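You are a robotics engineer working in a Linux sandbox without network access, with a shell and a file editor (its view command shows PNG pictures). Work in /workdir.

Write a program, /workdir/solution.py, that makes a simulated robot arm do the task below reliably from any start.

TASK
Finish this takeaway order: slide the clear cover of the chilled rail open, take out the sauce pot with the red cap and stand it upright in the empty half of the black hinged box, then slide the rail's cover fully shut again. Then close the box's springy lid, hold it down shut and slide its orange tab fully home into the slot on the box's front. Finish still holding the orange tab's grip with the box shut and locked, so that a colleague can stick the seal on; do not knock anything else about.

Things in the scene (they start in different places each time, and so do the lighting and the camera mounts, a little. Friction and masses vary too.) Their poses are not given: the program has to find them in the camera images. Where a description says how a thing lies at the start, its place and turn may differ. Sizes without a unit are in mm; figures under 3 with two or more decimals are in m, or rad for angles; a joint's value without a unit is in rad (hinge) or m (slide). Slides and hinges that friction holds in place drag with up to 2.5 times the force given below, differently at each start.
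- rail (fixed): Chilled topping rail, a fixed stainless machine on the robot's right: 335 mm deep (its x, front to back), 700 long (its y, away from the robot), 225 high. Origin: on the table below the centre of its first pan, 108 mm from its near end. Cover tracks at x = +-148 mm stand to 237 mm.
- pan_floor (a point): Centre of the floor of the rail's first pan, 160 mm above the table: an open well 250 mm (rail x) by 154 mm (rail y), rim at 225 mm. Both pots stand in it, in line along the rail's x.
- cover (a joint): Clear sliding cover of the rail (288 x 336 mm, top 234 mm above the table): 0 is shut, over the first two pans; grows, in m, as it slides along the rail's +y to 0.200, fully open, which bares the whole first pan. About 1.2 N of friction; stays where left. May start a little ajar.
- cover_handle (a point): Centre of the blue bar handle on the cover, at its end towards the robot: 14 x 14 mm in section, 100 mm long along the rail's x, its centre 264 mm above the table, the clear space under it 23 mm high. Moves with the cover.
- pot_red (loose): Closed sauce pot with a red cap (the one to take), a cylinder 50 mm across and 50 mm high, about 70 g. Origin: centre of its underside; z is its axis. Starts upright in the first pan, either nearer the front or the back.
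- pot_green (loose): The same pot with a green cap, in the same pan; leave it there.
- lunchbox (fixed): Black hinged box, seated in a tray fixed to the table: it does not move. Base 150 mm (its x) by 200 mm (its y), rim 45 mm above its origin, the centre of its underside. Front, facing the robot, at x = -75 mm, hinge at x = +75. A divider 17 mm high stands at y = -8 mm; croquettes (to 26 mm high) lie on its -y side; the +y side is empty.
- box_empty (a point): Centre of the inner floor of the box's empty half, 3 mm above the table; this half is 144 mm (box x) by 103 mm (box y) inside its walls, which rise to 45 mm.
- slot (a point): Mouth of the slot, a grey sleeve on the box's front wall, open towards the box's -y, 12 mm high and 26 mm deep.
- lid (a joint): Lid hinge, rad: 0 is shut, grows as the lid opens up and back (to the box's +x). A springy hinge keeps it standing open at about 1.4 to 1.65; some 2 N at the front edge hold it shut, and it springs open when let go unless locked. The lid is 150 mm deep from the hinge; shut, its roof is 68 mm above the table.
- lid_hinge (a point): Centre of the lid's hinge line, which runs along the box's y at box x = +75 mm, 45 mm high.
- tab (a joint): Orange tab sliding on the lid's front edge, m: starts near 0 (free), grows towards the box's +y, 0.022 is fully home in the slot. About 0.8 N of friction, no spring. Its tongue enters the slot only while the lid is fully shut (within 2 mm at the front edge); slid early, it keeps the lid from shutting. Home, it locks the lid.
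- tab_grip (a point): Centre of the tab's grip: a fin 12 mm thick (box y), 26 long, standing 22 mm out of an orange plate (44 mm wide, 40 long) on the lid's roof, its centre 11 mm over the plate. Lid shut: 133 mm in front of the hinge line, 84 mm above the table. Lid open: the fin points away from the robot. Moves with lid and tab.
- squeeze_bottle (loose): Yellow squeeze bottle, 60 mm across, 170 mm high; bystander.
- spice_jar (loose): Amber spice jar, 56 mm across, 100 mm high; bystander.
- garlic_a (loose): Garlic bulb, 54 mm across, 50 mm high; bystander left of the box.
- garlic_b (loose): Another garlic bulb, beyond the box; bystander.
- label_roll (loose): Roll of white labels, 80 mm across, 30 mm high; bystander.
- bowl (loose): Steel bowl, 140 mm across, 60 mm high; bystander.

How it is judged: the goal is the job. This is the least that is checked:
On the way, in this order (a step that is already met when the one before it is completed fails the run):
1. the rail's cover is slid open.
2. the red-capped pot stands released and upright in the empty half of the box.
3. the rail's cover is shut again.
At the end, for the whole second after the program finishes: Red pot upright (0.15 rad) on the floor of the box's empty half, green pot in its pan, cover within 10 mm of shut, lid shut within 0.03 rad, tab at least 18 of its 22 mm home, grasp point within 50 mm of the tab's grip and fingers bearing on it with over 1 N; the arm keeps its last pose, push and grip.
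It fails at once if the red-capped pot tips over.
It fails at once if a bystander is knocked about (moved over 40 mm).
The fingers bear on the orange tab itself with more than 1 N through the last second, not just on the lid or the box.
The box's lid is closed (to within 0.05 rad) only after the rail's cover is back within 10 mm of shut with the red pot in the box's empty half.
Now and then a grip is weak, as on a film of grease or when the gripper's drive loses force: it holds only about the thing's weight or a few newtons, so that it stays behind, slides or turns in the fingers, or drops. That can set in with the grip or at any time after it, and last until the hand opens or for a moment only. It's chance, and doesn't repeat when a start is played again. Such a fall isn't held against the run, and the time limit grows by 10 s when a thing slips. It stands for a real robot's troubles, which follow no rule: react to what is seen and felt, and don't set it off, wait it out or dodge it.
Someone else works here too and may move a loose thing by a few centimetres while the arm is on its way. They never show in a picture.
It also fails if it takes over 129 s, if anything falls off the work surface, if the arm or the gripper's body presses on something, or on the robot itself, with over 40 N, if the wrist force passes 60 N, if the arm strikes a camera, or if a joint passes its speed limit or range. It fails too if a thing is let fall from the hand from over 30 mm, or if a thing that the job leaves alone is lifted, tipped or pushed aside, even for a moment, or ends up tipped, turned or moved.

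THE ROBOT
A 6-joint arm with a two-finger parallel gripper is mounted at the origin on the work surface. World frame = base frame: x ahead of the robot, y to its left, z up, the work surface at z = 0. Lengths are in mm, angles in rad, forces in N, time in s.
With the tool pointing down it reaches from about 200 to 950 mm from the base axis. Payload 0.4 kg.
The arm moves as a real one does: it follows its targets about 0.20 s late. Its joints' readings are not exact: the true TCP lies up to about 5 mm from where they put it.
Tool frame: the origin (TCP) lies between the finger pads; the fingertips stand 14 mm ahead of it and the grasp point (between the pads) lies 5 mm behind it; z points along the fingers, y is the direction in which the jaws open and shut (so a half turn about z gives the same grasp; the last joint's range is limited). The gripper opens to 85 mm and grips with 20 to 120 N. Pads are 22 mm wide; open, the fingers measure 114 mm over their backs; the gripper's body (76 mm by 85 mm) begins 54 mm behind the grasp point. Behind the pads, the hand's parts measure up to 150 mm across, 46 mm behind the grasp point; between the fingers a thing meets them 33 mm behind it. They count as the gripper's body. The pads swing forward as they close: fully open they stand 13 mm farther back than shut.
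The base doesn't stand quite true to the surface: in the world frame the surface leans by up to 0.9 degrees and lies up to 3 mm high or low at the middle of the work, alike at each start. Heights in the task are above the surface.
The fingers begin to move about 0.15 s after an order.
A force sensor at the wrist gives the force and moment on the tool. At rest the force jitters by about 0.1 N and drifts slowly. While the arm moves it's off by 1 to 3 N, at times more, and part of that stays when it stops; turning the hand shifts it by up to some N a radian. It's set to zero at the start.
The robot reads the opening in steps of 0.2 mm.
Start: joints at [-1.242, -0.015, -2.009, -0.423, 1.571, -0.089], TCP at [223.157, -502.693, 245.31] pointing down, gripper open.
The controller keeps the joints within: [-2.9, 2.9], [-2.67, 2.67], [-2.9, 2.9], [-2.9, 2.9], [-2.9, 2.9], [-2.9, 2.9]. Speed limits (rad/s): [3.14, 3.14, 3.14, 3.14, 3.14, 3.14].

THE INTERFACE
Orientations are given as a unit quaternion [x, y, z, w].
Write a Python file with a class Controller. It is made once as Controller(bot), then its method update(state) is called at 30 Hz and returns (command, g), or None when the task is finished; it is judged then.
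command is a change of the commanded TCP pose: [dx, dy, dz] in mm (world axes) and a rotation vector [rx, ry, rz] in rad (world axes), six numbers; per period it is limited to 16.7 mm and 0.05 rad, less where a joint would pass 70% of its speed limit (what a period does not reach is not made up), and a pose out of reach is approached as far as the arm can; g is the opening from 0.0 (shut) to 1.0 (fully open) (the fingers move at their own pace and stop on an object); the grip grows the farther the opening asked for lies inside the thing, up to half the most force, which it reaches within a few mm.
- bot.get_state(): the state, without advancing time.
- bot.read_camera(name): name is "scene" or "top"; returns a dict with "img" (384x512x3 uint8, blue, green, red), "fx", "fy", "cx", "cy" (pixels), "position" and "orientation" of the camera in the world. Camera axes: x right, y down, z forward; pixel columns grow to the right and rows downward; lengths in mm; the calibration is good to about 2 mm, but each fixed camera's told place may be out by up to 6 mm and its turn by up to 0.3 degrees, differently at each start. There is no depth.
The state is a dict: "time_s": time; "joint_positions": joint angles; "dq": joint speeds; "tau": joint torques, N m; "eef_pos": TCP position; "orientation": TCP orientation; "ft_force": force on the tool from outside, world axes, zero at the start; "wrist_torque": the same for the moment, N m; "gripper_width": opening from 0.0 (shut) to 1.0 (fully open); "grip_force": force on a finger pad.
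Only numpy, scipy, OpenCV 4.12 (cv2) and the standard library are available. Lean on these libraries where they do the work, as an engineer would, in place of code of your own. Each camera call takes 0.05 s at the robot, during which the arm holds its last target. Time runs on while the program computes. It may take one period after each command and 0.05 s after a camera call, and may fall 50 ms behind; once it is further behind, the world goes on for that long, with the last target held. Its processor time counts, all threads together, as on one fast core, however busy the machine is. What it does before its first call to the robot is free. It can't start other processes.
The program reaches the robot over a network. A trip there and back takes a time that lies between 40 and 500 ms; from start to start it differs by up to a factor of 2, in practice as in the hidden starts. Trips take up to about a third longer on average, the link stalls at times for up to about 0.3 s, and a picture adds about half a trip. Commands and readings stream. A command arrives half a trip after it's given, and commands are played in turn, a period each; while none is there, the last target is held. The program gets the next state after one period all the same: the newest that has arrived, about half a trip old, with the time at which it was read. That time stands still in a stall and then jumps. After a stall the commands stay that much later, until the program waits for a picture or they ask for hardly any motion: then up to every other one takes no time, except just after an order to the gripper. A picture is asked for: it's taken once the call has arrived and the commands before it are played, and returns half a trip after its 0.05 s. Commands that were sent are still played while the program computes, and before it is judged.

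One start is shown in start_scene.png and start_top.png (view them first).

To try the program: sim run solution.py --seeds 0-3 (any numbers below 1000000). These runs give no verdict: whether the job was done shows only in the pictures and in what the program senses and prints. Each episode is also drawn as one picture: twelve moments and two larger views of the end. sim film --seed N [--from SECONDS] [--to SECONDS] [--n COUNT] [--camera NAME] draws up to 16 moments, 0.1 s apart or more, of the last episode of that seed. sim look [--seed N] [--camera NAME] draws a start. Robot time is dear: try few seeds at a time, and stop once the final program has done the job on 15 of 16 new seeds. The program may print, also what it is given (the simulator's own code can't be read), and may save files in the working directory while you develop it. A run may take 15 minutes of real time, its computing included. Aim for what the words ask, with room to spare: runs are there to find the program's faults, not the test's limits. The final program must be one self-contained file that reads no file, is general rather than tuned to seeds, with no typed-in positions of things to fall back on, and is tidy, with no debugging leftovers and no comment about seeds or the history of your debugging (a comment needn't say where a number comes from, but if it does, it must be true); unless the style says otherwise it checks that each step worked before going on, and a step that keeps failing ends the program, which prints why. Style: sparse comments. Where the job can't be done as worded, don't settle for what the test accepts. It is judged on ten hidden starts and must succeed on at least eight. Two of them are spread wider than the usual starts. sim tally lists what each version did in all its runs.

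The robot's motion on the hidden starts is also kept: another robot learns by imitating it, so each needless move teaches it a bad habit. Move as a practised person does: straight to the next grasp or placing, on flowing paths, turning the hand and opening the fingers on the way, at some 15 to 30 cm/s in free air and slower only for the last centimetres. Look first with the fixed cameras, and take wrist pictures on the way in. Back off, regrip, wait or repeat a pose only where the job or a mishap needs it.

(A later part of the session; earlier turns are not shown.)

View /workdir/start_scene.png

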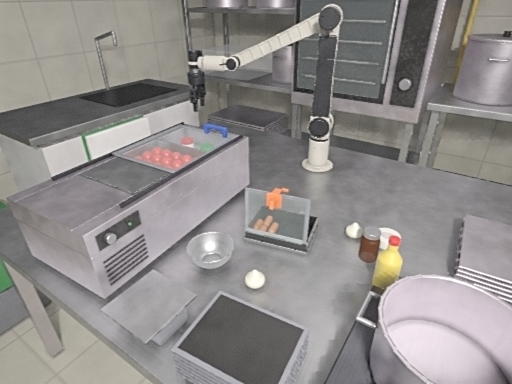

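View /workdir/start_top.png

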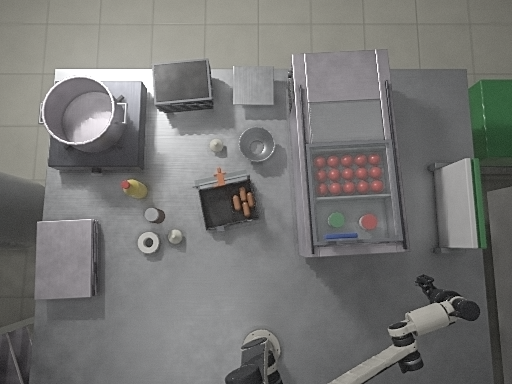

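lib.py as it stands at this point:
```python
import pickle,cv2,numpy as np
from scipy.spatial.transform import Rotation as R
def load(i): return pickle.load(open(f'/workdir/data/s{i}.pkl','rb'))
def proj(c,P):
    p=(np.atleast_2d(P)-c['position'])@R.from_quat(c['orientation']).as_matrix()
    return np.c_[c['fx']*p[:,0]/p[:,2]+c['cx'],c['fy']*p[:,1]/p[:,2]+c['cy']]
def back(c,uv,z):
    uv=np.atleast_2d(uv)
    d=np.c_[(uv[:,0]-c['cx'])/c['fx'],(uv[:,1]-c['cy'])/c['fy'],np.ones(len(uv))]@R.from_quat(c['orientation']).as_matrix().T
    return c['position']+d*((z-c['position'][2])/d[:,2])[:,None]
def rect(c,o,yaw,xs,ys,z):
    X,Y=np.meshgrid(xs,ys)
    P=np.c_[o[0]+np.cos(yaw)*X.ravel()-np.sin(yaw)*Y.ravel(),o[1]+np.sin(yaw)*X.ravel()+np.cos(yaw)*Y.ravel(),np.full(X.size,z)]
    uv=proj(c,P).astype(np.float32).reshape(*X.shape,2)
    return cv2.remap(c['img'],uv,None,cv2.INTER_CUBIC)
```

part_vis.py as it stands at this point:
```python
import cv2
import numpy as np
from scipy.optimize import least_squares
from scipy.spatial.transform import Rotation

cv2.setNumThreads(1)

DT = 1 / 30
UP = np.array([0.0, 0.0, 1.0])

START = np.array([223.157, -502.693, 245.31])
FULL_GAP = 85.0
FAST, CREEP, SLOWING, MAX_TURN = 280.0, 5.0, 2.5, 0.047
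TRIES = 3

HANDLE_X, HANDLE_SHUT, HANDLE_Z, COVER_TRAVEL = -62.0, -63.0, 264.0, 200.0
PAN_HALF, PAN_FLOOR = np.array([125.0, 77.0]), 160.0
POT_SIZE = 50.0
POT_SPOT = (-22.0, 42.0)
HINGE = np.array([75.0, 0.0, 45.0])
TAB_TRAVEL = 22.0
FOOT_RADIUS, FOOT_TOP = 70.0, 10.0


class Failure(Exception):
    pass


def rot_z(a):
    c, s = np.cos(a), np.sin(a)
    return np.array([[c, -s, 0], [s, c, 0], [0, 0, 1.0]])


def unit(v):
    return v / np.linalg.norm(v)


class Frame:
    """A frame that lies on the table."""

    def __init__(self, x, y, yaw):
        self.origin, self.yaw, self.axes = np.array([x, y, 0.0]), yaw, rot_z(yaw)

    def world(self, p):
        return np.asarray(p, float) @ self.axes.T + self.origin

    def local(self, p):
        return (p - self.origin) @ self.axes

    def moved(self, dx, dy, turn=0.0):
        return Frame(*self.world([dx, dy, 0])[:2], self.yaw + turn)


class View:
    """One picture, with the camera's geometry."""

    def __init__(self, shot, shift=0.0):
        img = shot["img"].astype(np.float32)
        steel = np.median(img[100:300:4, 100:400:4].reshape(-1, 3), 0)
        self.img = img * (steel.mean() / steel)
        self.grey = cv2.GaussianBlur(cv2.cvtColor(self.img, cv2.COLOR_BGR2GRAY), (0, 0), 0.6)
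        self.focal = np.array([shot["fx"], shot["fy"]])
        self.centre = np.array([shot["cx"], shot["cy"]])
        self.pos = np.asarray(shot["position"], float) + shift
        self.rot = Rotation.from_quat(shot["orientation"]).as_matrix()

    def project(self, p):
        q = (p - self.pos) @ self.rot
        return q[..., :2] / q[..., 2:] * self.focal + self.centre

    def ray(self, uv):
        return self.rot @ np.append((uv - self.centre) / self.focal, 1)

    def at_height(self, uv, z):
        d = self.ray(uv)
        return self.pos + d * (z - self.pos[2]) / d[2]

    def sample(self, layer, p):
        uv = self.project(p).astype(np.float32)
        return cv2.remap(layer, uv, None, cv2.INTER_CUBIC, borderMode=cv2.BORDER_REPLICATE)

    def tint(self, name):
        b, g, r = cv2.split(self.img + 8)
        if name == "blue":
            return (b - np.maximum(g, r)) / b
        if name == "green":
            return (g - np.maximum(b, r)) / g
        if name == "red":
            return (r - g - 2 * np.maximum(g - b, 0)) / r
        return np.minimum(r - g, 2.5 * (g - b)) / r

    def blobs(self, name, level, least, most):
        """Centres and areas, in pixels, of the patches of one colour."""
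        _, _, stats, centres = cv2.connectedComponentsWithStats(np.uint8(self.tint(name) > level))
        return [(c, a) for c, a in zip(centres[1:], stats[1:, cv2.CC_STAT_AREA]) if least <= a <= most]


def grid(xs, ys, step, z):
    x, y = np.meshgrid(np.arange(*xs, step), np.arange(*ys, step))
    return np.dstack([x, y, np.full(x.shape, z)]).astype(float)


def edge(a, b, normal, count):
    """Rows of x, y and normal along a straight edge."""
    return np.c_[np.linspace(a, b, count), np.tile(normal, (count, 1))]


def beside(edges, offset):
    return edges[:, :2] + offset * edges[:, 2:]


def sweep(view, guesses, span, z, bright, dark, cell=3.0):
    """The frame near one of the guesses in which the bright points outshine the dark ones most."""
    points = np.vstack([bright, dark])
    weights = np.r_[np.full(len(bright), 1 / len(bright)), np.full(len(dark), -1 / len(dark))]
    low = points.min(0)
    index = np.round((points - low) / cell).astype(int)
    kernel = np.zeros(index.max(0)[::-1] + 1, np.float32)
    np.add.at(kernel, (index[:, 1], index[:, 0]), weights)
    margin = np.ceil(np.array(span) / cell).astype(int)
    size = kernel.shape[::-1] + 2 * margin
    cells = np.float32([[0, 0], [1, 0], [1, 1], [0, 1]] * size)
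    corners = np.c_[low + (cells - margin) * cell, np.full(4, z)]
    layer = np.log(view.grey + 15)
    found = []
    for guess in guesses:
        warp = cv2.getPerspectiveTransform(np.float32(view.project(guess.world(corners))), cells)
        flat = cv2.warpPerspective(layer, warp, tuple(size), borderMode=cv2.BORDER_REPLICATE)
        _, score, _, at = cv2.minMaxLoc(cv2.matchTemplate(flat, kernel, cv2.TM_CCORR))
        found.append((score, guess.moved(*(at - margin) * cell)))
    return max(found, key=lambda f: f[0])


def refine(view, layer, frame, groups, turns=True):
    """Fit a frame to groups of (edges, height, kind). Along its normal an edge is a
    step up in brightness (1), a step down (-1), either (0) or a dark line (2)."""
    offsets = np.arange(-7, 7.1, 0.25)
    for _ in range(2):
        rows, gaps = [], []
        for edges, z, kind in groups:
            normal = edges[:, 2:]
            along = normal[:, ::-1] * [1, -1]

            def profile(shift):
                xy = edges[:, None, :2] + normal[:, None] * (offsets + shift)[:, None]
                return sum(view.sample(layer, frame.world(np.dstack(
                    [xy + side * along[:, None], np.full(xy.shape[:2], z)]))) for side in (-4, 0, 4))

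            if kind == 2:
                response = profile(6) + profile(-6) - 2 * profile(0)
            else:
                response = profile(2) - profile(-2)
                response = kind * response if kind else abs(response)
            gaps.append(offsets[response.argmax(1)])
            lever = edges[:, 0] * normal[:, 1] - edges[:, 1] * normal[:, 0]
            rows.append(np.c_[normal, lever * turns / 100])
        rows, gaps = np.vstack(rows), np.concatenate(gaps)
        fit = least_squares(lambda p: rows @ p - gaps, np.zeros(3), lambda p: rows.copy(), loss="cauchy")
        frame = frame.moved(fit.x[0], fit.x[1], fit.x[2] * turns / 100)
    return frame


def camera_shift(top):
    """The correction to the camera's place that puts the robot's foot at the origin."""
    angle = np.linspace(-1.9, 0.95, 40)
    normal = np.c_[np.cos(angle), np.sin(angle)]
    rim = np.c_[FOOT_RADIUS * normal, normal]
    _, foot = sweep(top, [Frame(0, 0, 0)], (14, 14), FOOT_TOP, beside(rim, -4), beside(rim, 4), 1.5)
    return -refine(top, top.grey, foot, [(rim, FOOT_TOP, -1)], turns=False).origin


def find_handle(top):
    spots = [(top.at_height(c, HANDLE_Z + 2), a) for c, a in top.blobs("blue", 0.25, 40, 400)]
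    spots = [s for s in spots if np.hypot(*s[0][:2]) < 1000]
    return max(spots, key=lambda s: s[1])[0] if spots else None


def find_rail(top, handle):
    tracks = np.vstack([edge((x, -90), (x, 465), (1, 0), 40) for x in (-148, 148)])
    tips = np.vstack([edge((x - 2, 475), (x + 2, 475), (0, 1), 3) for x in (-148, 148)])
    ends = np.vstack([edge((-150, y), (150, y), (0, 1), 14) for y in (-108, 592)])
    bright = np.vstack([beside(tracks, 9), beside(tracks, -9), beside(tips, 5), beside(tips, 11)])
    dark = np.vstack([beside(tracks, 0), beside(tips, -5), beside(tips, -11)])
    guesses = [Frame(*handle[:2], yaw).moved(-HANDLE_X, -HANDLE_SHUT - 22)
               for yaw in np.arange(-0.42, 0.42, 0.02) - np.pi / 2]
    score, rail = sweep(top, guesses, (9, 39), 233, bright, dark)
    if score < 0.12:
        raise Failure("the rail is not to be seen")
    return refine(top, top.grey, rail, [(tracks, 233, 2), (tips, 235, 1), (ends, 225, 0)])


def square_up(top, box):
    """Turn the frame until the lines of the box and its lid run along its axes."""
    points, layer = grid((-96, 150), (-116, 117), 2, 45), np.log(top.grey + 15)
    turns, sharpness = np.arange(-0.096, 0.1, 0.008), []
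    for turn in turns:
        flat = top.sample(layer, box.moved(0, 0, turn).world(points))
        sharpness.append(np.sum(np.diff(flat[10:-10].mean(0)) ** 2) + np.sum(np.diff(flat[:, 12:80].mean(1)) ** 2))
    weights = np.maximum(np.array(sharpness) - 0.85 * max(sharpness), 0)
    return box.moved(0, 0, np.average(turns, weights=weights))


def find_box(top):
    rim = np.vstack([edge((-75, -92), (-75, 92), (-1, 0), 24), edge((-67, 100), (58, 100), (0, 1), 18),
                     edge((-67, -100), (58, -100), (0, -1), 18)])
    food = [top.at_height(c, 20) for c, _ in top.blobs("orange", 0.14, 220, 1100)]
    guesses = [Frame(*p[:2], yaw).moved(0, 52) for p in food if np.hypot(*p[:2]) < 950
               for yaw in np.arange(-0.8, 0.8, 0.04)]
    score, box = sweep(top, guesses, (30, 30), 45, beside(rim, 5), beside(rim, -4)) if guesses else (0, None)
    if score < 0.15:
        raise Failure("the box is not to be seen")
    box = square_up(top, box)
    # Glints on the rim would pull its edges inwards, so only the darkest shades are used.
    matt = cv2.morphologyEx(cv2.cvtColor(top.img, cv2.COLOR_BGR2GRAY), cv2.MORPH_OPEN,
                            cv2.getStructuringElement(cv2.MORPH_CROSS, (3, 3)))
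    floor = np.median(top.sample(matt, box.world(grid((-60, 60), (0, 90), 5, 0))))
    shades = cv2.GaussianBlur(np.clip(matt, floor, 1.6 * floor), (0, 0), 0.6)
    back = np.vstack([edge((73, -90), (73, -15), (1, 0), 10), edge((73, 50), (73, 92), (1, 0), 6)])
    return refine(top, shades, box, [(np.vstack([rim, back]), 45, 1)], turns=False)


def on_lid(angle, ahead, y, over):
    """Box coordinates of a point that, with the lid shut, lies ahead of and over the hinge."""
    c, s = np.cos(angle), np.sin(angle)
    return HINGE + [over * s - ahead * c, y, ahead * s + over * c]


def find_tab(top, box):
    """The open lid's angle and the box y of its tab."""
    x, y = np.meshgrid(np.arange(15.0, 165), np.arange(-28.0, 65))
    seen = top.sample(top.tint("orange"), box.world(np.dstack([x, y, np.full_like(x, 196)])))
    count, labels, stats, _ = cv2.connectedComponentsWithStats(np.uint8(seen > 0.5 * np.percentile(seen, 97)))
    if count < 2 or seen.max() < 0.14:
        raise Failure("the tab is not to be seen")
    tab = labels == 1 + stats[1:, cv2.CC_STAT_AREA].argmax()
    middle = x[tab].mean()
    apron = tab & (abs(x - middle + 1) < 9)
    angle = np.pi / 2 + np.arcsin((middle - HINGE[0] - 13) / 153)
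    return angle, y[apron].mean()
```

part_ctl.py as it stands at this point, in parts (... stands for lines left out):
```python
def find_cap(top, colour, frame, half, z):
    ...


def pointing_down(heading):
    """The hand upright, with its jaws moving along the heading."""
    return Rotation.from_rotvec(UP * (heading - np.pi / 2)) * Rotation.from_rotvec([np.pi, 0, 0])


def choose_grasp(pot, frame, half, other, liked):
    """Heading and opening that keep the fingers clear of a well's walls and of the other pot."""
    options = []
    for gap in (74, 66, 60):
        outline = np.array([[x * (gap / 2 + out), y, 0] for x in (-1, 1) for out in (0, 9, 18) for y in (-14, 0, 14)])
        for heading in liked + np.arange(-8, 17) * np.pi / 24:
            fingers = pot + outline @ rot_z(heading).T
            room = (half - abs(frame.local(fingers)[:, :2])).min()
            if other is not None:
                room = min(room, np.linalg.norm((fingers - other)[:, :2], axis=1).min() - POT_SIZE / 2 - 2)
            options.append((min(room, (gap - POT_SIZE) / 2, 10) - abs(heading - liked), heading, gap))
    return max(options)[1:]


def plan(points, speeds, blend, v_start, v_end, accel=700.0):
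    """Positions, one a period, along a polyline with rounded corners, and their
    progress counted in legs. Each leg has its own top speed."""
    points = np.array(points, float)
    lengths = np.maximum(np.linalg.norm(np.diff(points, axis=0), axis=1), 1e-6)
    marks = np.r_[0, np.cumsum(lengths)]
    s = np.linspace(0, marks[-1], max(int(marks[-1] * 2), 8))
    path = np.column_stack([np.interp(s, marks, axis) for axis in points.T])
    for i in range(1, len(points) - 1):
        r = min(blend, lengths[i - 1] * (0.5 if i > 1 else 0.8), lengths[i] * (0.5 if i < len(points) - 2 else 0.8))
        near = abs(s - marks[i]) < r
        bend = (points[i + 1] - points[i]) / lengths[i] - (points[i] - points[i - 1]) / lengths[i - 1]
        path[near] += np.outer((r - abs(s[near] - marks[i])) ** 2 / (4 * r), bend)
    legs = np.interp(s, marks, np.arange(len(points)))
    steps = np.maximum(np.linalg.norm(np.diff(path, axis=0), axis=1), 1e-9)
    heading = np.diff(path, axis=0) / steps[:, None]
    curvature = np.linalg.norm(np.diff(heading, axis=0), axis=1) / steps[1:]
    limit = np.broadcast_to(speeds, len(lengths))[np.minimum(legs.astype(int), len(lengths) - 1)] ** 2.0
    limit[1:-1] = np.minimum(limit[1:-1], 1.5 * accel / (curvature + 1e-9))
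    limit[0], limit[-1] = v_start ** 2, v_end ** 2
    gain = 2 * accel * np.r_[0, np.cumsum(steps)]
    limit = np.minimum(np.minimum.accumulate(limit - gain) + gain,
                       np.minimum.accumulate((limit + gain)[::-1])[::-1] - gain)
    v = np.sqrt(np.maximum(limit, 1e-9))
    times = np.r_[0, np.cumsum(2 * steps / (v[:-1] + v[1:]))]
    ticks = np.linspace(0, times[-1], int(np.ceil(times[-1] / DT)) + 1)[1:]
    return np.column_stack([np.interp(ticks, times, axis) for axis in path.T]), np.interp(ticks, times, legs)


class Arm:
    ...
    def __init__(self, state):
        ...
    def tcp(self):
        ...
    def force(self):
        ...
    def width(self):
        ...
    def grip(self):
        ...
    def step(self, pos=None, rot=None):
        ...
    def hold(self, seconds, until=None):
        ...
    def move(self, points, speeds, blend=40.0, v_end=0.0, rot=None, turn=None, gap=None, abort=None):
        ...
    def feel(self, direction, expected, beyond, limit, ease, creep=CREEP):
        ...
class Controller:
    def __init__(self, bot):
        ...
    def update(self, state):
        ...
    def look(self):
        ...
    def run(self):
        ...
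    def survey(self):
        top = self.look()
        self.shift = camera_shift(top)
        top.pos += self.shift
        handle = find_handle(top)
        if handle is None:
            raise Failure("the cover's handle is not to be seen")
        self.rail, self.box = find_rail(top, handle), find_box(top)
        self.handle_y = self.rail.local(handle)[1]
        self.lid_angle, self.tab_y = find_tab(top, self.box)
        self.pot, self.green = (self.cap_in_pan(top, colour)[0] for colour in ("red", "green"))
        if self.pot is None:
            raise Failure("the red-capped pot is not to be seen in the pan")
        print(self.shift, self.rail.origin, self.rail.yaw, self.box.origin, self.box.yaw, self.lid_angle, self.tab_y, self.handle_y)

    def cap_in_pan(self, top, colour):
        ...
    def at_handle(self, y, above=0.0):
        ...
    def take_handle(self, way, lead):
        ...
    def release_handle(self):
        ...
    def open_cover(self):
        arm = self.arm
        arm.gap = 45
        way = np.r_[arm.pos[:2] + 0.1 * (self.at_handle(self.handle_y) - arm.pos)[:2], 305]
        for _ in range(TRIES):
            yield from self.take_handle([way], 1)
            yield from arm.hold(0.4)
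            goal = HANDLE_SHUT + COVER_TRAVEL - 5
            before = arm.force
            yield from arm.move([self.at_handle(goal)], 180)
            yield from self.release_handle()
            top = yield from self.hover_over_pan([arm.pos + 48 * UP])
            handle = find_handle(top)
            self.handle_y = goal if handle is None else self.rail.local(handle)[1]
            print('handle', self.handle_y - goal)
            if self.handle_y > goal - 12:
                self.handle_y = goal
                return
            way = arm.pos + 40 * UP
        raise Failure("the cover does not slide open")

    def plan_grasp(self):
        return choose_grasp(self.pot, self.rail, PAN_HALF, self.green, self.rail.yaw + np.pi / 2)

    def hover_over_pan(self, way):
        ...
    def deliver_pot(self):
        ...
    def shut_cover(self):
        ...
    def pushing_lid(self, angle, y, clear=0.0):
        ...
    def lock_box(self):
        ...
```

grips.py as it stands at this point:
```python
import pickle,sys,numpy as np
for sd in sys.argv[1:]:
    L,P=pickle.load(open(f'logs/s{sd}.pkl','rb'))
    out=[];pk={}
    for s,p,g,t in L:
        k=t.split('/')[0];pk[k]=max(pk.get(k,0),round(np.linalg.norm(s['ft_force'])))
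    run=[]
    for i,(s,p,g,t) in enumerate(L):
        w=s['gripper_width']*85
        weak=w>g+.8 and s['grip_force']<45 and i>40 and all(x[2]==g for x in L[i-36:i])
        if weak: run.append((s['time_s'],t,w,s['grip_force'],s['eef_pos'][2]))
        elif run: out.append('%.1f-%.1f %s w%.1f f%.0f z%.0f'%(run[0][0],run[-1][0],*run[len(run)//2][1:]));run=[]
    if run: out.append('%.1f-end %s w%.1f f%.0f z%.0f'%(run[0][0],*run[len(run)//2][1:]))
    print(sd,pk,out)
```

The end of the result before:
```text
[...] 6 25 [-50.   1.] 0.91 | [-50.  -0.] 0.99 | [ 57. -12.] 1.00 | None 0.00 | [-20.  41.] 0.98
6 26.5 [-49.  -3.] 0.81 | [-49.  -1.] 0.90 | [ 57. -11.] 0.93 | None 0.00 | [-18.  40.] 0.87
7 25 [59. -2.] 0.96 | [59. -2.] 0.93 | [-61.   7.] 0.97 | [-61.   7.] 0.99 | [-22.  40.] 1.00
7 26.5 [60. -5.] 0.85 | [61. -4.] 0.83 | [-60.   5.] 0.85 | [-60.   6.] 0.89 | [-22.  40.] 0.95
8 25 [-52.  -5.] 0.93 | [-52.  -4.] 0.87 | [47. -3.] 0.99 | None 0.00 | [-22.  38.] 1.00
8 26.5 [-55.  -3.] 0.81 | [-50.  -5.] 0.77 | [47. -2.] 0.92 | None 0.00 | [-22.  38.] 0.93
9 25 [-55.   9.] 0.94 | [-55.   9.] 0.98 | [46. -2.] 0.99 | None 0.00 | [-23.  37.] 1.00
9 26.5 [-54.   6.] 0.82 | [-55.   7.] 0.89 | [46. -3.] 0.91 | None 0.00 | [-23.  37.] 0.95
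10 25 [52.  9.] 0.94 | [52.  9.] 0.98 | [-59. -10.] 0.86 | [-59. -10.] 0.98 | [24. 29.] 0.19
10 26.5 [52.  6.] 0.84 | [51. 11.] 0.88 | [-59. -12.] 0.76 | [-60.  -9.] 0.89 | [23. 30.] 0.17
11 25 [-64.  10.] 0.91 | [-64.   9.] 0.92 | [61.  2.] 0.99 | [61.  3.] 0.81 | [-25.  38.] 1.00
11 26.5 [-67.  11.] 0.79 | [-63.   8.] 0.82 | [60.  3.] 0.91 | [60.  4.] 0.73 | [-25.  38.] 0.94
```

```bash
cd /workdir; cat > solution.py <<'E'
"""Packs the red-capped pot from the topping rail into the takeaway box and locks the box.

The top camera finds everything; the wrist force finds the last millimetres of each contact.
Lengths are in mm, angles in rad, forces in N.
"""
import cv2
import numpy as np
from scipy.optimize import least_squares
from scipy.spatial.transform import Rotation

cv2.setNumThreads(1)

DT = 1 / 30
UP = np.array([0.0, 0.0, 1.0])
TRIES = 3

# The robot
START_TCP = np.array([223.157, -502.693, 245.31])
FOOT_RADIUS, FOOT_TOP = 70.0, 10.0
FULL_GAP, FIRM_GRIP = 85.0, 45.0
FAST, CREEP, SLOWING, MAX_TURN = 280.0, 6.0, 2.2, 0.047

# In the rail's frame
RAIL_SIDE, OVER_RAIL = 167.5, 312.0
HANDLE_X, HANDLE_SHUT, HANDLE_Z, COVER_TRAVEL = -62.0, -66.0, 264.0, 200.0
PAN_HALF, PAN_FLOOR = np.array([125.0, 77.0]), 160.0

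# In the box's frame
BOX_HALF, BOX_FLOOR, FOOD_TOP, OVER_LID = np.array([72.0, 97.0]), 3.0, 26.0, 235.0
HINGE = np.array([75.0, 0.0, 45.0])
PLATE_OVER_HINGE, TAB_TRAVEL = 28.0, 22.0
POT_SPOT = (-22.0, 45.0)

POT_RADIUS, POT_HEIGHT, POT_GRASP = 25.0, 50.0, 33.0


class Failure(Exception):
    pass


def rot_z(angle):
    return Rotation.from_rotvec(UP * angle).as_matrix()


class Frame:
    """A frame that lies on the table."""

    def __init__(self, x, y, yaw):
        self.origin, self.yaw, self.axes = np.array([x, y, 0.0]), yaw, rot_z(yaw)

    def world(self, p):
        return np.asarray(p, float) @ self.axes.T + self.origin

    def local(self, p):
        return (p - self.origin) @ self.axes

    def moved(self, dx, dy, turn=0.0):
        return Frame(*self.world([dx, dy, 0])[:2], self.yaw + turn)

    def inside(self, p, half):
        """How far the points lie inside a rectangle about the origin; negative outside."""
        return (half - abs(self.local(p)[..., :2])).min(-1)


# ---------------------------------------------------------------- seeing

class View:
    """One picture, with the camera's geometry."""

    def __init__(self, shot, shift):
        img = shot["img"].astype(np.float32)
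        steel = np.median(img[100:300:4, 100:400:4].reshape(-1, 3), 0)
        self.img = img * (110 / steel)
        self.grey = cv2.GaussianBlur(cv2.cvtColor(self.img, cv2.COLOR_BGR2GRAY), (0, 0), 0.6)
        self.focal = np.array([shot["fx"], shot["fy"]])
        self.centre = np.array([shot["cx"], shot["cy"]])
        self.pos = np.asarray(shot["position"], float) + shift
        self.rot = Rotation.from_quat(shot["orientation"]).as_matrix()

    def project(self, p):
        q = (p - self.pos) @ self.rot
        return np.float32(q[..., :2] / q[..., 2:] * self.focal + self.centre)

    def at_height(self, uv, z):
        ray = self.rot @ np.append((uv - self.centre) / self.focal, 1)
        return self.pos + ray * (z - self.pos[2]) / ray[2]

    def sample(self, layer, p):
        return cv2.remap(layer, self.project(p), None, cv2.INTER_CUBIC, borderMode=cv2.BORDER_REPLICATE)

    def tint(self, colour):
        b, g, r = cv2.split(self.img + 8)
        if colour == "blue":
            return (b - np.maximum(g, r)) / b
        if colour == "green":
            return (g - np.maximum(b, r)) / g
        if colour == "red":
            return (r - g - 2 * np.maximum(g - b, 0)) / r
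        return np.minimum(r - g, 2.5 * (g - b)) / r

    def patches(self, colour, level, least, most, z):
        """Places, within the arm's reach, of the patches of a colour; the largest first."""
        mask = cv2.morphologyEx(np.uint8(self.tint(colour) > level), cv2.MORPH_CLOSE, np.ones((3, 3)))
        _, _, stats, centres = cv2.connectedComponentsWithStats(mask)
        areas = stats[:, cv2.CC_STAT_AREA]
        places = [self.at_height(centres[i], z) for i in np.argsort(-areas) if least <= areas[i] <= most]
        return [p for p in places if np.hypot(*p[:2]) < 950]


def grid(xs, ys, step, z):
    x, y = np.meshgrid(np.arange(*xs, step), np.arange(*ys, step))
    return np.dstack([x, y, np.full(x.shape, z)]).astype(float)


def edge(a, b, normal, count):
    """Rows of x, y and normal along a straight edge."""
    return np.c_[np.linspace(a, b, count), np.tile(normal, (count, 1))]


def beside(edges, offset):
    return edges[:, :2] + offset * edges[:, 2:]


def sweep(view, guesses, span, z, bright, dark, cell=3.0):
    """Score and frame, near one of the guesses, where the bright points most outshine the dark ones."""
    points = np.vstack([bright, dark])
    weights = np.r_[np.full(len(bright), 1 / len(bright)), np.full(len(dark), -1 / len(dark))]
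    low = points.min(0)
    index = np.round((points - low) / cell).astype(int)
    kernel = np.zeros(index.max(0)[::-1] + 1, np.float32)
    np.add.at(kernel, (index[:, 1], index[:, 0]), weights)
    margin = np.ceil(np.array(span) / cell).astype(int)
    size = kernel.shape[::-1] + 2 * margin
    cells = np.float32([[0, 0], [1, 0], [1, 1], [0, 1]] * size)
    corners = np.c_[low + (cells - margin) * cell, np.full(4, z)]
    layer = np.log(view.grey + 15)
    found = []
    for guess in guesses:
        warp = cv2.getPerspectiveTransform(view.project(guess.world(corners)), cells)
        flat = cv2.warpPerspective(layer, warp, tuple(size), borderMode=cv2.BORDER_REPLICATE)
        _, score, _, at = cv2.minMaxLoc(cv2.matchTemplate(flat, kernel, cv2.TM_CCORR))
        found.append((score, guess.moved(*(at - margin) * cell)))
    return max(found, key=lambda f: f[0], default=(0, None))


def refine(view, layer, frame, groups, turns):
    """Fit a frame to groups of (edges, height, kind). Along its normal an edge
    turns "brighter", "darker" or "either" way, or it is a dark "line"."""
    offsets = np.arange(-7, 7.1, 0.25)

    def profile(edges, z, shift):
        xy = edges[:, None, :2] + edges[:, None, 2:] * (offsets + shift)[:, None]
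        along = edges[:, None, [3, 2]] * [1, -1]
        return sum(view.sample(layer, frame.world(np.dstack([xy + side * along, np.full(xy.shape[:2], z)])))
                   for side in (-4, 0, 4))

    for _ in range(2):
        rows, gaps = [], []
        for edges, z, kind in groups:
            if kind == "line":
                response = profile(edges, z, 6) + profile(edges, z, -6) - 2 * profile(edges, z, 0)
            else:
                rise = profile(edges, z, 2) - profile(edges, z, -2)
                response = {"brighter": rise, "darker": -rise, "either": abs(rise)}[kind]
            gaps.append(offsets[response.argmax(1)])
            lever = edges[:, 0] * edges[:, 3] - edges[:, 1] * edges[:, 2]
            rows.append(np.c_[edges[:, 2:], lever * turns / 100])
        rows, gaps = np.vstack(rows), np.concatenate(gaps)
        fit = least_squares(lambda p: rows @ p - gaps, np.zeros(3), lambda p: rows.copy(), loss="cauchy")
        frame = frame.moved(fit.x[0], fit.x[1], fit.x[2] * turns / 100)
    return frame


def camera_shift(top):
    """The correction to the camera's place that puts the robot's foot at the origin."""
    angle = np.linspace(-1.9, 0.95, 40)
    normal = np.c_[np.cos(angle), np.sin(angle)]
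    rim = np.c_[FOOT_RADIUS * normal, normal]
    _, foot = sweep(top, [Frame(0, 0, 0)], (14, 14), FOOT_TOP, beside(rim, -4), beside(rim, 4), 1.5)
    return -refine(top, top.grey, foot, [(rim, FOOT_TOP, "darker")], turns=False).origin


def find_handle(top):
    places = top.patches("blue", 0.22, 40, 400, HANDLE_Z + 2)
    if not places:
        raise Failure("the cover's handle is not to be seen")
    return places[0]


def find_rail(top, handle):
    tracks = np.vstack([edge((x, -90), (x, 465), (1, 0), 40) for x in (-148, 148)])
    tips = np.vstack([edge((x - 2, 475), (x + 2, 475), (0, 1), 3) for x in (-148, 148)])
    ends = np.vstack([edge((-150, y), (150, y), (0, 1), 14) for y in (-108, 592)])
    bright = np.vstack([beside(tracks, 9), beside(tracks, -9), beside(tips, 5), beside(tips, 11)])
    dark = np.vstack([beside(tracks, 0), beside(tips, -5), beside(tips, -11)])
    guesses = [Frame(*handle[:2], yaw).moved(-HANDLE_X, -HANDLE_SHUT - 33)
               for yaw in np.arange(-0.42, 0.42, 0.02) - np.pi / 2]
    score, rail = sweep(top, guesses, (9, 45), 233, bright, dark)
    if score < 0.12:
        raise Failure("the rail is not to be seen")
    groups = [(tracks, 233, "line"), (tips, 235, "brighter"), (ends, 225, "either")]
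    return refine(top, top.grey, rail, groups, turns=True)


def square_up(top, box):
    """Turn the frame until the lines of the box and its lid run along its axes."""
    points, layer = grid((-96, 150), (-116, 117), 2, 45), np.log(top.grey + 15)
    turns, sharpness = np.arange(-0.096, 0.1, 0.008), []
    for turn in turns:
        flat = top.sample(layer, box.moved(0, 0, turn).world(points))
        sharpness.append(np.sum(np.diff(flat[10:-10].mean(0)) ** 2) + np.sum(np.diff(flat[:, 12:80].mean(1)) ** 2))
    weights = np.maximum(np.array(sharpness) - 0.85 * max(sharpness), 0)
    return box.moved(0, 0, np.average(turns, weights=weights))


def find_box(top):
    rim = np.vstack([edge((-75, -92), (-75, 92), (-1, 0), 24), edge((-67, 100), (58, 100), (0, 1), 18),
                     edge((-67, -100), (58, -100), (0, -1), 18)])
    back = np.vstack([edge((73, -90), (73, -15), (1, 0), 10), edge((73, 50), (73, 92), (1, 0), 6)])
    guesses = [Frame(*food[:2], yaw).moved(-8, 48) for food in top.patches("orange", 0.14, 250, 1200, 20)
               for yaw in np.arange(-0.8, 0.8, 0.04)]
    score, box = sweep(top, guesses, (39, 33), 45, beside(rim, 5), beside(rim, -4))
    if score < 0.15:
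        raise Failure("the box is not to be seen")
    box = square_up(top, box)
    # Glints on the rim would shift its edges, so only the darkest shades are used.
    matt = cv2.morphologyEx(cv2.cvtColor(top.img, cv2.COLOR_BGR2GRAY), cv2.MORPH_OPEN,
                            cv2.getStructuringElement(cv2.MORPH_CROSS, (3, 3)))
    floor = np.median(top.sample(matt, box.world(grid((-60, 60), (0, 90), 5, 0))))
    shades = cv2.GaussianBlur(np.clip(matt, floor, 1.6 * floor), (0, 0), 0.6)
    return refine(top, shades, box, [(np.vstack([rim, back]), 45, "brighter")], turns=False)


def find_tab(top, box):
    """The open lid's angle and the box y of its tab."""
    points = grid((15, 165), (-28, 65), 1, 196)
    seen = top.sample(top.tint("orange"), box.world(points))
    level = np.percentile(seen, 97)
    if level < 0.1:
        raise Failure("the tab is not to be seen")
    _, labels, stats, _ = cv2.connectedComponentsWithStats(np.uint8(seen > level / 2))
    x, y, _ = points[labels == 1 + stats[1:, cv2.CC_STAT_AREA].argmax()].T
    angle = np.pi / 2 + np.arcsin((x.mean() - HINGE[0] - 13) / 153)
    return angle, y[abs(x - x.mean() + 1) < 9].mean()


def find_cap(top, colour, frame, half, floor, ignore=False):
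    """Centre of the cap of a pot that stands within +-half of the frame's origin, and the share of
    its face that shows. Only the outer outline is fitted, so part of the cap may be hidden."""
    rim = 36
    x, y = np.add(half, rim)
    points = frame.world(grid((-x, x), (-y, y), 1, floor + POT_HEIGHT))
    tint = np.where(ignore, 0, top.tint(colour)).astype(np.float32)
    chroma = top.sample(tint * (top.img.max(2) + 8), points)
    inner = np.s_[16:-16, 16:-16]
    coloured = chroma[inner][top.sample(tint, points)[inner] > 0.15]
    if len(coloured) < 300:
        return None, 0.0
    face = np.float32(chroma > 0.5 * np.percentile(coloured, 80))
    outline = cv2.morphologyEx(face, cv2.MORPH_GRADIENT, np.ones((2, 2)))
    beyond = np.hypot(*np.mgrid[-rim:rim + 1, -rim:rim + 1]) - POT_RADIUS
    ring, disc, moat = np.exp(-beyond ** 2 / 3), beyond < 0, (beyond > 2.5) & (beyond < 9)
    score = (cv2.matchTemplate(outline, np.float32(ring), cv2.TM_CCORR)
             + cv2.matchTemplate(face, np.float32(0.02 * disc - 0.5 * moat), cv2.TM_CCORR))
    i, j = cv2.minMaxLoc(score)[3]
    return points[j + rim, i + rim], face[j:j + 2 * rim + 1, i:i + 2 * rim + 1][disc].mean()


# ---------------------------------------------------------------- moving

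def pointing_down(heading):
    """The hand upright, with its jaws moving along the heading."""
    return Rotation.from_euler("xz", [np.pi, heading - np.pi / 2])


def plan(points, speeds, blend, v_start, v_end, accel=700.0):
    """Positions, one a period, along a polyline with rounded corners, and their
    progress counted in legs. Each leg has its own top speed."""
    points = np.array(points, float)
    lengths = np.maximum(np.linalg.norm(np.diff(points, axis=0), axis=1), 1e-6)
    marks = np.r_[0, np.cumsum(lengths)]
    s = np.linspace(0, marks[-1], max(int(marks[-1] * 2), 8))
    path = np.column_stack([np.interp(s, marks, axis) for axis in points.T])
    room = lengths * np.r_[0.8, np.full(len(lengths), 0.5)][:len(lengths)]
    room[-1] = 0.8 * lengths[-1]
    for i in range(1, len(points) - 1):
        r = min(blend, room[i - 1], room[i])
        near = abs(s - marks[i]) < r
        bend = (points[i + 1] - points[i]) / lengths[i] - (points[i] - points[i - 1]) / lengths[i - 1]
        path[near] += np.outer((r - abs(s[near] - marks[i])) ** 2 / (4 * r), bend)
    legs = np.interp(s, marks, np.arange(len(points)))
    steps = np.maximum(np.linalg.norm(np.diff(path, axis=0), axis=1), 1e-9)
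    heading = np.diff(path, axis=0) / steps[:, None]
    curvature = np.linalg.norm(np.diff(heading, axis=0), axis=1) / steps[1:]

    squared = speeds[np.minimum(legs.astype(int), len(lengths) - 1)] ** 2
    squared[1:-1] = np.minimum(squared[1:-1], 1.5 * accel / (curvature + 1e-9))
    squared[0], squared[-1] = v_start ** 2, v_end ** 2
    gain = 2 * accel * np.r_[0, np.cumsum(steps)]
    squared = np.minimum(np.minimum.accumulate(squared - gain) + gain,
                         np.minimum.accumulate((squared + gain)[::-1])[::-1] - gain)
    v = np.sqrt(np.maximum(squared, 1e-9))
    times = np.r_[0, np.cumsum(2 * steps / (v[:-1] + v[1:]))]
    ticks = np.linspace(0, times[-1], int(np.ceil(times[-1] / DT)) + 1)[1:]
    return np.column_stack([np.interp(ticks, times, axis) for axis in path.T]), np.interp(ticks, times, legs)


class Arm:
    """Motions, as generators that yield one command a period. pos, rot and gap are what is commanded."""

    def __init__(self, state):
        self.state = state
        jaws = -Rotation.from_quat(state["orientation"]).as_matrix()[:, 1]
        self.pos, self.rot, self.gap = START_TCP, pointing_down(np.arctan2(jaws[1], jaws[0])), FULL_GAP
        self.velocity = np.zeros(3)

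    @property
    def tcp(self):
        return np.array(self.state["eef_pos"], float)

    @property
    def width(self):
        return FULL_GAP * self.state["gripper_width"]

    @property
    def grip(self):
        return self.state["grip_force"]

    def step(self, pos, rot=None):
        rot = self.rot if rot is None else rot
        command = np.r_[pos - self.pos, (rot * self.rot.inv()).as_rotvec()]
        self.pos, self.rot, self.velocity = pos, rot, command[:3] / DT
        return command, self.gap / FULL_GAP

    def hold(self, seconds, until=lambda: False):
        for _ in range(round(seconds / DT)):
            if until():
                return True
            yield self.step(self.pos)
        return False

    def move(self, points, speeds, blend=45.0, v_end=0.0, heading=None, turn=(0, 1), gap=None, abort=lambda: False):
        """Flow through the points. The hand turns to the heading over the legs turn = (from, to),
        and gap = (leg, opening) orders the fingers on the way. False if aborted."""
        first = self.rot
        swing = np.zeros(3) if heading is None else (pointing_down(heading) * first.inv()).as_rotvec()
        speeds = np.array(np.broadcast_to(speeds, len(points)), float)
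        while True:
            path, legs = plan([self.pos, *points], speeds, blend, np.linalg.norm(self.velocity), v_end)
            start, stop = np.searchsorted(legs, turn)
            ramp = np.arange(1, max(stop - start, 1) + 1)
            rates = np.minimum(np.minimum(ramp, ramp[::-1]), 8)
            if np.linalg.norm(swing) * rates.max() / rates.sum() < MAX_TURN:
                break
            speeds[int(turn[0]):int(np.ceil(turn[1]))] *= 0.9
        shares = np.r_[np.zeros(start), np.cumsum(rates) / rates.sum(), np.ones(len(path))]
        for pos, leg, share in zip(path, legs, shares):
            if abort():
                while np.linalg.norm(self.velocity) > 10:
                    yield self.step(self.pos + 0.7 * self.velocity * DT)
                return False
            if gap and leg >= gap[0]:
                self.gap = gap[1]
            yield self.step(pos, Rotation.from_rotvec(swing * share) * first)
        return True

    def feel(self, direction, expected, beyond, ease, fastest=np.inf):
        """Slow down towards a contact expected so far ahead and creep on until it is felt; then take
        back the overshoot, and ease more. Returns where the contact was felt, or None."""
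        target, pushes, patience = self.pos + expected * direction, [], 0.9
        while patience > 0:
            pushes.append(-np.dot(self.state["ft_force"], direction))
            # The force reads less truly while the hand is still moving fast.
            early = (target - self.tcp) @ direction
            if early < 35 and min(pushes[-2:]) - np.median(pushes[-45:][:20]) > (8 if early > 6 else 4):
                contact = self.tcp
                yield self.step(self.pos - direction * np.clip((self.pos - contact) @ direction + ease, 0, 16))
                self.velocity = np.zeros(3)
                return contact
            left = (target - self.pos) @ direction
            if left > -beyond:
                yield self.step(self.pos + direction * DT * np.clip(SLOWING * (left - 1), CREEP, fastest))
            else:
                patience -= DT
                yield self.step(self.pos)
        return None


# ---------------------------------------------------------------- the job

class Controller:
    def __init__(self, bot):
        self.bot = bot
        self.arm = Arm(bot.get_state())
        self.script = self.run()

    def update(self, state):
        self.arm.state = state
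        try:
            return next(self.script, None)
        except Failure as why:
            print("Stopped:", why)
            return None

    def run(self):
        self.survey()
        yield from self.take_handle(1)
        yield from self.arm.hold(0.3)
        yield from self.slide_cover(1, HANDLE_SHUT + COVER_TRAVEL - 2)
        yield from self.pack_pot()
        yield from self.slide_cover(-1, self.handle_y - COVER_TRAVEL + 1)
        yield from self.close_lid()
        yield from self.lock_lid()
        yield from self.keep_hold()

    def look(self):
        return View(self.bot.read_camera("top"), self.shift)

    def survey(self):
        shot = self.bot.read_camera("top")
        self.shift = camera_shift(View(shot, 0.0))
        top = View(shot, self.shift)
        handle = find_handle(top)
        self.rail, self.box = find_rail(top, handle), find_box(top)
        self.handle_y = self.rail.local(handle)[1]
        self.pot, self.green = (self.cap_in_pan(top, colour)[0] for colour in ("red", "green"))
        if self.pot is None:
            raise Failure("the red-capped pot is not to be seen in the pan")
        self.red_at_start = cv2.dilate(np.uint8(top.tint("red") > 0.15), np.ones((5, 5))) > 0
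        self.placed_y = None

    def cap_in_pan(self, top, colour):
        return find_cap(top, colour, self.rail, PAN_HALF - 20, PAN_FLOOR)

    def overhead(self, p):
        """The point above p from which the hand can travel freely."""
        safe = OVER_RAIL if abs(self.rail.local(p)[0]) < RAIL_SIDE + 50 else OVER_LID
        return np.r_[p[:2], max(p[2], safe)]

    def step_aside(self):
        """Clear the top camera's view of the rail, the box and the table between them."""
        above = self.overhead(self.arm.pos)
        aside = self.rail.world([0, -170, OVER_RAIL])
        yield from self.arm.move([np.r_[above[:2], OVER_RAIL], aside], FAST)
        yield from self.arm.hold(0.2)

    # The rail's cover

    def at_handle(self, y, above=0.0):
        return self.rail.world([HANDLE_X, y, HANDLE_Z + 1 + above])

    def take_handle(self, way):
        """Grip a little ahead in the way of the slide, so that the closing jaws cannot force the cover's stop."""
        arm, y = self.arm, self.handle_y + 2 * way
        yield from arm.move([self.overhead(arm.pos), self.at_handle(y, 55), self.at_handle(y)], [230, FAST, 120], 50,
                            heading=self.rail.yaw + np.pi / 2, turn=(0.7, 2.1), gap=(0.9, 45))
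        arm.gap = 11
        yield from arm.hold(0.1)

    def release_handle(self):
        self.arm.gap = 32
        yield from self.arm.hold(0.2)

    def slide_cover(self, way, goal):
        """With the handle in hand, slide the cover up to its stop and let go."""
        arm, along = self.arm, way * self.rail.axes[:, 1]
        for attempt in range(TRIES):
            if attempt:
                yield from self.step_aside()
                self.handle_y = self.rail.local(find_handle(self.look()))[1]
                yield from self.take_handle(way)
                yield from arm.hold(0.3)
            if (self.at_handle(goal) - arm.pos) @ along > 20:
                yield from arm.move([self.at_handle(goal - 14 * way)], 190, v_end=SLOWING * 13)
            stop = yield from arm.feel(along, (self.at_handle(goal) - arm.pos) @ along, 12, ease=0.5)
            held = 11.5 < arm.width < 17
            yield from self.release_handle()
            if held and stop is not None and way * (self.rail.local(stop)[1] - goal) > -6:
                self.handle_y = self.rail.local(stop)[1]
                return
        raise Failure("the cover does not slide " + ("open" if way > 0 else "shut"))

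    # The pot

    def pack_pot(self):
        """Stand the pot in the box. Ends with the cover's handle in hand, where the box can be seen."""
        just_seen = False
        for _ in range(TRIES + 1):
            if not self.is_packed(self.pot):
                if not (yield from self.reach_pot(look=not just_seen)):
                    just_seen = yield from self.search_pot()
                    continue
                if not ((yield from self.grip_pot()) and (yield from self.carry_pot())):
                    left_in_pan = self.rail.inside(self.arm.tcp, PAN_HALF) > 0
                    just_seen = not left_in_pan and (yield from self.search_pot())
                    continue
            yield from self.take_handle(-1)
            if self.inspect_box():
                return
            yield from self.arm.hold(0.3)
            yield from self.release_handle()
            just_seen = yield from self.search_pot()
        raise Failure("the pot could not be stood in the box")

    def is_packed(self, cap):
        return self.box.moved(0, 45).inside(cap, (54, 33)) > 0 and cap[2] < FOOD_TOP + POT_HEIGHT

    def choose_grasp(self):
        """The heading and opening that keep the fingers clear of what is around the pot."""
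        in_pan, in_box = self.pot[2] > PAN_FLOOR, self.box.inside(self.pot, BOX_HALF) > 0
        liked = (self.box if in_box else self.rail).yaw + np.pi / 2
        options = []
        for gap in (74, 66, 60):
            outline = [[side * (gap / 2 + out), across, 0]
                       for side in (-1, 1) for out in (0, 9, 18) for across in (-14, 0, 14)]
            for turn in np.arange(-8, 17) * np.pi / 24:
                fingers = Frame(*self.pot[:2], liked + turn).world(outline)
                if in_pan:
                    room = self.rail.inside(fingers, PAN_HALF)
                    if self.green is not None:
                        room = np.minimum(room, np.hypot(*(fingers - self.green).T[:2]) - POT_RADIUS - 2)
                elif in_box:
                    room = np.minimum(self.box.inside(fingers, BOX_HALF + 4), 15 - self.box.local(fingers)[:, 0])
                else:
                    room = np.minimum(-self.box.inside(fingers, BOX_HALF + 20),
                                      -self.rail.local(fingers)[:, 0] - RAIL_SIDE - 28)
                room = min(room.min(), gap / 2 - POT_RADIUS, 10)
                options.append((room - abs(turn), room, liked + turn, gap))
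        _, room, heading, gap = max(options)
        if room < -2:
            raise Failure("there is no room for the fingers beside the pot")
        return heading, gap

    def reach_pot(self, look):
        """Bring the open fingers around the pot, looking again from above it as it may have been moved."""
        arm = self.arm
        heading, gap = self.choose_grasp()
        above = self.overhead(self.pot)
        way = [self.overhead(arm.pos), above, self.pot + 68 * UP]
        if not look:
            yield from arm.move([*way, self.pot - (POT_HEIGHT - POT_GRASP) * UP], [230, FAST, 200, 100],
                                heading=heading, turn=(0.8, 3), gap=(0.9, gap))
            return True
        yield from arm.move(way, 230, heading=heading, turn=(0.8, 3), gap=(0.9, gap))
        top = self.look()
        cap, shown = self.cap_in_pan(top, "red")
        if shown < 0.3 or (shown < 0.6 and np.linalg.norm(cap - self.pot) > 4):
            return False
        self.pot = cap
        green, shown = self.cap_in_pan(top, "green")
        if shown > 0.5:
            self.green = green
        heading, arm.gap = self.choose_grasp()
        yield from arm.move([self.pot + 40 * UP, self.pot - (POT_HEIGHT - POT_GRASP) * UP], [150, 100], 15,
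                            heading=heading)
        return True

    def pot_lost(self):
        return self.arm.width < 42

    def grip_pot(self):
        """Close on the pot, and once more if the grip feels weak."""
        arm, wide = self.arm, self.arm.gap
        for _ in range(TRIES):
            arm.gap = 36
            firm = yield from arm.hold(1.5, lambda: arm.grip > FIRM_GRIP or self.pot_lost())
            if firm and not self.pot_lost():
                return True
            arm.gap = wide
            yield from arm.hold(1.2, lambda: arm.width > wide - 8)
            if firm:
                break
        return False

    def carry_pot(self):
        arm, rail, box = self.arm, self.rail, self.box
        spot = box.world([*POT_SPOT, BOX_FLOOR + POT_GRASP])
        way = [self.overhead(arm.pos), box.world([-35, 38, OVER_LID - 10]), spot + 22 * UP]
        if self.pot[2] > PAN_FLOOR:
            way.insert(1, rail.world([-RAIL_SIDE - 35, 0.3 * rail.local(spot)[1], OVER_RAIL - 5]))
        carried = yield from arm.move(way, [200] + [FAST] * (len(way) - 2) + [170], 60, SLOWING * 21,
                                      box.yaw + np.pi / 2, (0.9, len(way) - 1), abort=self.pot_lost)
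        if not carried:
            return False
        yield from arm.feel(-UP, 21, 4, ease=0.5)
        self.placed_y = None if self.pot_lost() else box.local(arm.tcp)[1]
        arm.gap = 61
        yield from arm.hold(0.25)
        return True

    def search_pot(self):
        """Find the pot after a mishap: in the pan, in the box, or on the table along the way."""
        self.placed_y = None
        between = Frame(*(self.rail.origin + self.box.origin)[:2] / 2, 0)
        yield from self.arm.hold(0.4)
        for aside in (False, True):
            if aside:
                yield from self.step_aside()
            top = self.look()
            sightings = (self.cap_in_pan(top, "red"),
                         find_cap(top, "red", self.box.moved(0, 45), (54, 33), BOX_FLOOR),
                         find_cap(top, "red", self.box.moved(0, -52), (54, 33), FOOD_TOP),
                         find_cap(top, "red", between, (260, 400), 0.0, self.red_at_start))
            for cap, shown in sightings:
                if shown > 0.8:
                    self.pot = cap
                    return True
        raise Failure("the red-capped pot is not to be seen standing upright")

    def inspect_box(self):
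        """See that the pot stands in the box, and measure the lid and its tab."""
        top = self.look()
        cap, shown = find_cap(top, "red", self.box.moved(0, 45), (54, 33), BOX_FLOOR)
        if shown < 0.8:
            return False
        # Where the pot shows, against where the hand left it, ties the camera to the arm at the box.
        offset = 4.0 if self.placed_y is None else self.placed_y - self.box.local(cap)[1]
        self.lid_angle, tab_y = find_tab(top, self.box)
        self.tab_y = tab_y + (offset if abs(offset - 4) < 7 else 4) - 2
        return True

    # The box's lid

    def pushing_lid(self, angle, y, clear=0.0):
        """Where the TCP is when the near corners of the fingertips rest on the tab's plate."""
        ahead, over = 142 - 8 * np.sin(angle), PLATE_OVER_HINGE + clear
        c, s = np.cos(angle), np.sin(angle)
        return self.box.world(HINGE + [over * s - ahead * c + 11, y, ahead * s + over * c + 8.5])

    def close_lid(self):
        """Swing the lid down by the tab's plate. The fingers straddle the fin, so that it can turn
        between them, and drift towards -y, so that they cannot drag the tab along early."""
        arm = self.arm
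        behind = self.pushing_lid(self.lid_angle, self.tab_y + 1.5, 14)
        arc = [self.pushing_lid(a, self.tab_y - 3.5 + 5 * a / self.lid_angle)
               for a in np.linspace(self.lid_angle - 0.1, 0.11, 12)]
        yield from arm.move([self.overhead(arm.pos), behind + 85 * UP, behind, *arc],
                            [200, FAST, 110] + [150] * len(arc), v_end=SLOWING * 14,
                            heading=self.box.yaw + np.pi / 2, turn=(0.8, 2))

    def lock_lid(self):
        arm, box = self.arm, self.box
        across, shut_z = box.axes[:, 1], self.pushing_lid(0, 0)[2]
        for attempt in range(TRIES):
            if attempt:
                yield from arm.hold(0.5)
                yield from arm.move([arm.pos + 3 * UP], 20)
                free = yield from arm.feel(-across, box.local(arm.pos)[1] - self.tab_y, 12, ease=0.5, fastest=15)
                if free is not None:
                    self.tab_y = box.local(free)[1]
            rest = yield from arm.feel(-UP, arm.pos[2] - shut_z, 8, ease=0.3)
            arm.gap = 8
            if rest is None or rest[2] > shut_z + 5:
                continue
            yield from arm.hold(0.1)
            home = yield from arm.feel(across, self.tab_y + TAB_TRAVEL - box.local(arm.pos)[1], 12, ease=0.3, fastest=18)
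            if home is not None and box.local(home)[1] - self.tab_y > TAB_TRAVEL - 7:
                return
        raise Failure("the tab does not slide home")

    def keep_hold(self):
        arm = self.arm
        yield from arm.hold(0.5)
        for _ in range(TRIES):
            if (yield from arm.hold(1.2, lambda: arm.grip > 15 and 9 < arm.width < 14)):
                return
            arm.gap = 22
            yield from arm.hold(0.5)
            arm.gap = 8
        raise Failure("the fingers do not hold the tab")
E
cat > part_dbg.py <<'E'

_feel = Arm.feel
def _f(s, d, e, *a, **k):
    tgt = s.pos + e * d; t0 = s.state['time_s']
    r = yield from _feel(s, d, e, *a, **k)
    print('  feel', d.round(1), 'late', None if r is None else round((r - tgt) @ d, 1), 'w%.1f f%.0f t%.1f+%.1f' % (s.width, s.grip, t0, s.state['time_s'] - t0))
    return r
Arm.feel = _f
def _wrap(name, after):
    f = getattr(_Base, name)
    def g(s, *a, **k):
        r = f(s, *a, **k); after(s, r); return r
    setattr(_Base, name, g)
_wrap('survey', lambda s, r: print('  rail', s.rail.origin[:2], round(s.rail.yaw + 1.571, 2), 'box', s.box.origin[:2], round(s.box.yaw, 2), 'h', round(s.handle_y)))
_wrap('choose_grasp', lambda s, r: print('  grasp', s.rail.local(s.pot), round(r[0] - s.rail.yaw - 1.571, 2), r[1]))
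_wrap('inspect_box', lambda s, r: print('  inspect', r, r and (round(s.lid_angle, 2), round(s.tab_y, 1))))
_run = _Base.run
def _r(s):
    yield from _run(s)
    print('  DONE', s.arm.state['ft_force'], 'w%.1f f%.0f' % (s.arm.width, s.arm.grip))
_Base.run = _r
E
cat > t4.py <<'E'
from lib import load
from solution import *
np.set_printoptions(precision=1,suppress=True)
rng=np.random.default_rng(0)
class B:
    def __init__(s,d):s.d=d
    def get_state(s):return s.d['st']
    def read_camera(s,n):return s.d[n]
def meas(d):
    c=Controller(B(d));c.survey();a,y=find_tab(c.look(),c.box)
    return np.r_[c.rail.origin[:2],c.rail.yaw*100,c.box.origin[:2],c.box.yaw*100,c.handle_y,c.pot[:2],a*100,y]
W=[]
for i in range(20):
    d=load(i);m=meas(d);im=d['top']['img'];w=0*m
    for g,gam,cast in((.45,1,(1,1,1)),(1.5,1,(1,1,1)),(1,1,(1.15,1,.85)),(1,1,(.85,1,1.15)),(1,.7,(1,1,1)),(1,1.4,(1,1,1))):
        d['top']['img']=np.clip(255*(im/255.)**gam*g*cast+rng.normal(0,2.5,im.shape),0,255).astype(np.uint8)
        try: w=np.maximum(w,abs(meas(d)-m))
        except Failure as e: print(i,g,gam,cast,e)
    print(i,m[6],m[-2:],w)
E
python t4.py
```

```text
0 -49.070002545730254 [146.2   6.3] [0.1 0.3 0.  0.2 0.5 0.3 1.1 1.1 1.1 1.7 2.2]
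1 -51.51531092763681 [140.1   3.1] [1.2 0.1 0.2 0.8 0.4 0.1 1.7 0.9 0.9 2.9 0.4]
2 -45.56447482600857 [149.6   5.6] [0.2 0.2 0.  0.3 0.6 0.1 0.6 1.1 0.9 0.5 1.4]
3 -46.3038725592924 [156.3   5.2] [0.2 0.1 0.  0.3 0.5 0.1 1.8 0.9 1.1 1.3 0.9]
4 -34.56814747144407 [145.4   4.8] [4.1 0.2 0.1 6.  1.7 0.3 4.1 1.9 1.  5.2 1. ]
5 -51.24426943476056 [156.1   3.5] [0.2 0.1 0.  1.8 0.3 0.1 2.  2.3 2.9 2.1 0.7]
6 -60.58876939306341 [157.8   5.3] [0.2 0.2 0.1 0.6 0.7 0.1 0.5 3.1 2.  1.1 0.7]
7 -42.21045537109757 [157.9   8.6] [0.2 0.2 0.  4.9 5.3 0.2 0.6 1.2 1.2 3.8 3.9]
8 -47.79710176828938 [154.    5.1] [0.1 0.2 0.  0.6 0.5 0.2 1.6 2.1 1.8 1.  0.5]
9 -43.10018376372597 [148.4   5.5] [0.3 0.2 0.  4.6 0.6 0.1 0.8 1.  1.2 3.  0.6]
10 -42.40655297234219 [142.    4.3] [0.1 0.1 0.  2.6 1.1 0.1 0.7 1.2 1.8 1.9 0.5]
11 -48.58383224194928 [158.9   3.4] [0.1 0.1 0.1 0.4 3.  0.1 0.5 1.9 1.3 0.7 2.7]
12 -52.02288318541038 [155.    3.7] [0.6 0.1 0.  0.2 0.1 0.1 1.  1.1 1.  0.4 0.3]
13 -62.17399607804893 [159.6   5.3] [0.1 0.1 0.1 0.3 0.6 0.1 0.4 0.9 0.2 0.5 0.9]
14 -35.40086778804458 [161.2   2.9] [0.3 0.2 0.1 0.2 0.7 0.2 1.2 1.2 0.2 0.9 1.3]
15 -59.66357308957343 [150.9   4.8] [0.1 0.2 0.  0.3 0.6 0.1 0.5 1.8 2.3 1.6 0.8]
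16 -62.63469652635352 [147.9   4.6] [0.3 0.1 0.  1.2 0.4 0.1 0.5 1.1 1.1 1.5 1.1]
17 -45.196030501593235 [141.4   2.4] [0.5 0.1 0.  0.1 0.6 0.1 1.1 2.  1.  0.4 1.3]
18 -43.54563232624865 [153.3   6. ] [0.2 0.1 0.  0.3 0.4 0.1 1.1 1.  1.1 0.6 0.3]
19 -50.130460668036825 [154.5   4.8] [0.4 0.3 0.  0.6 0.5 0.1 0.4 1.1 0.2 0.5 1.2]
```

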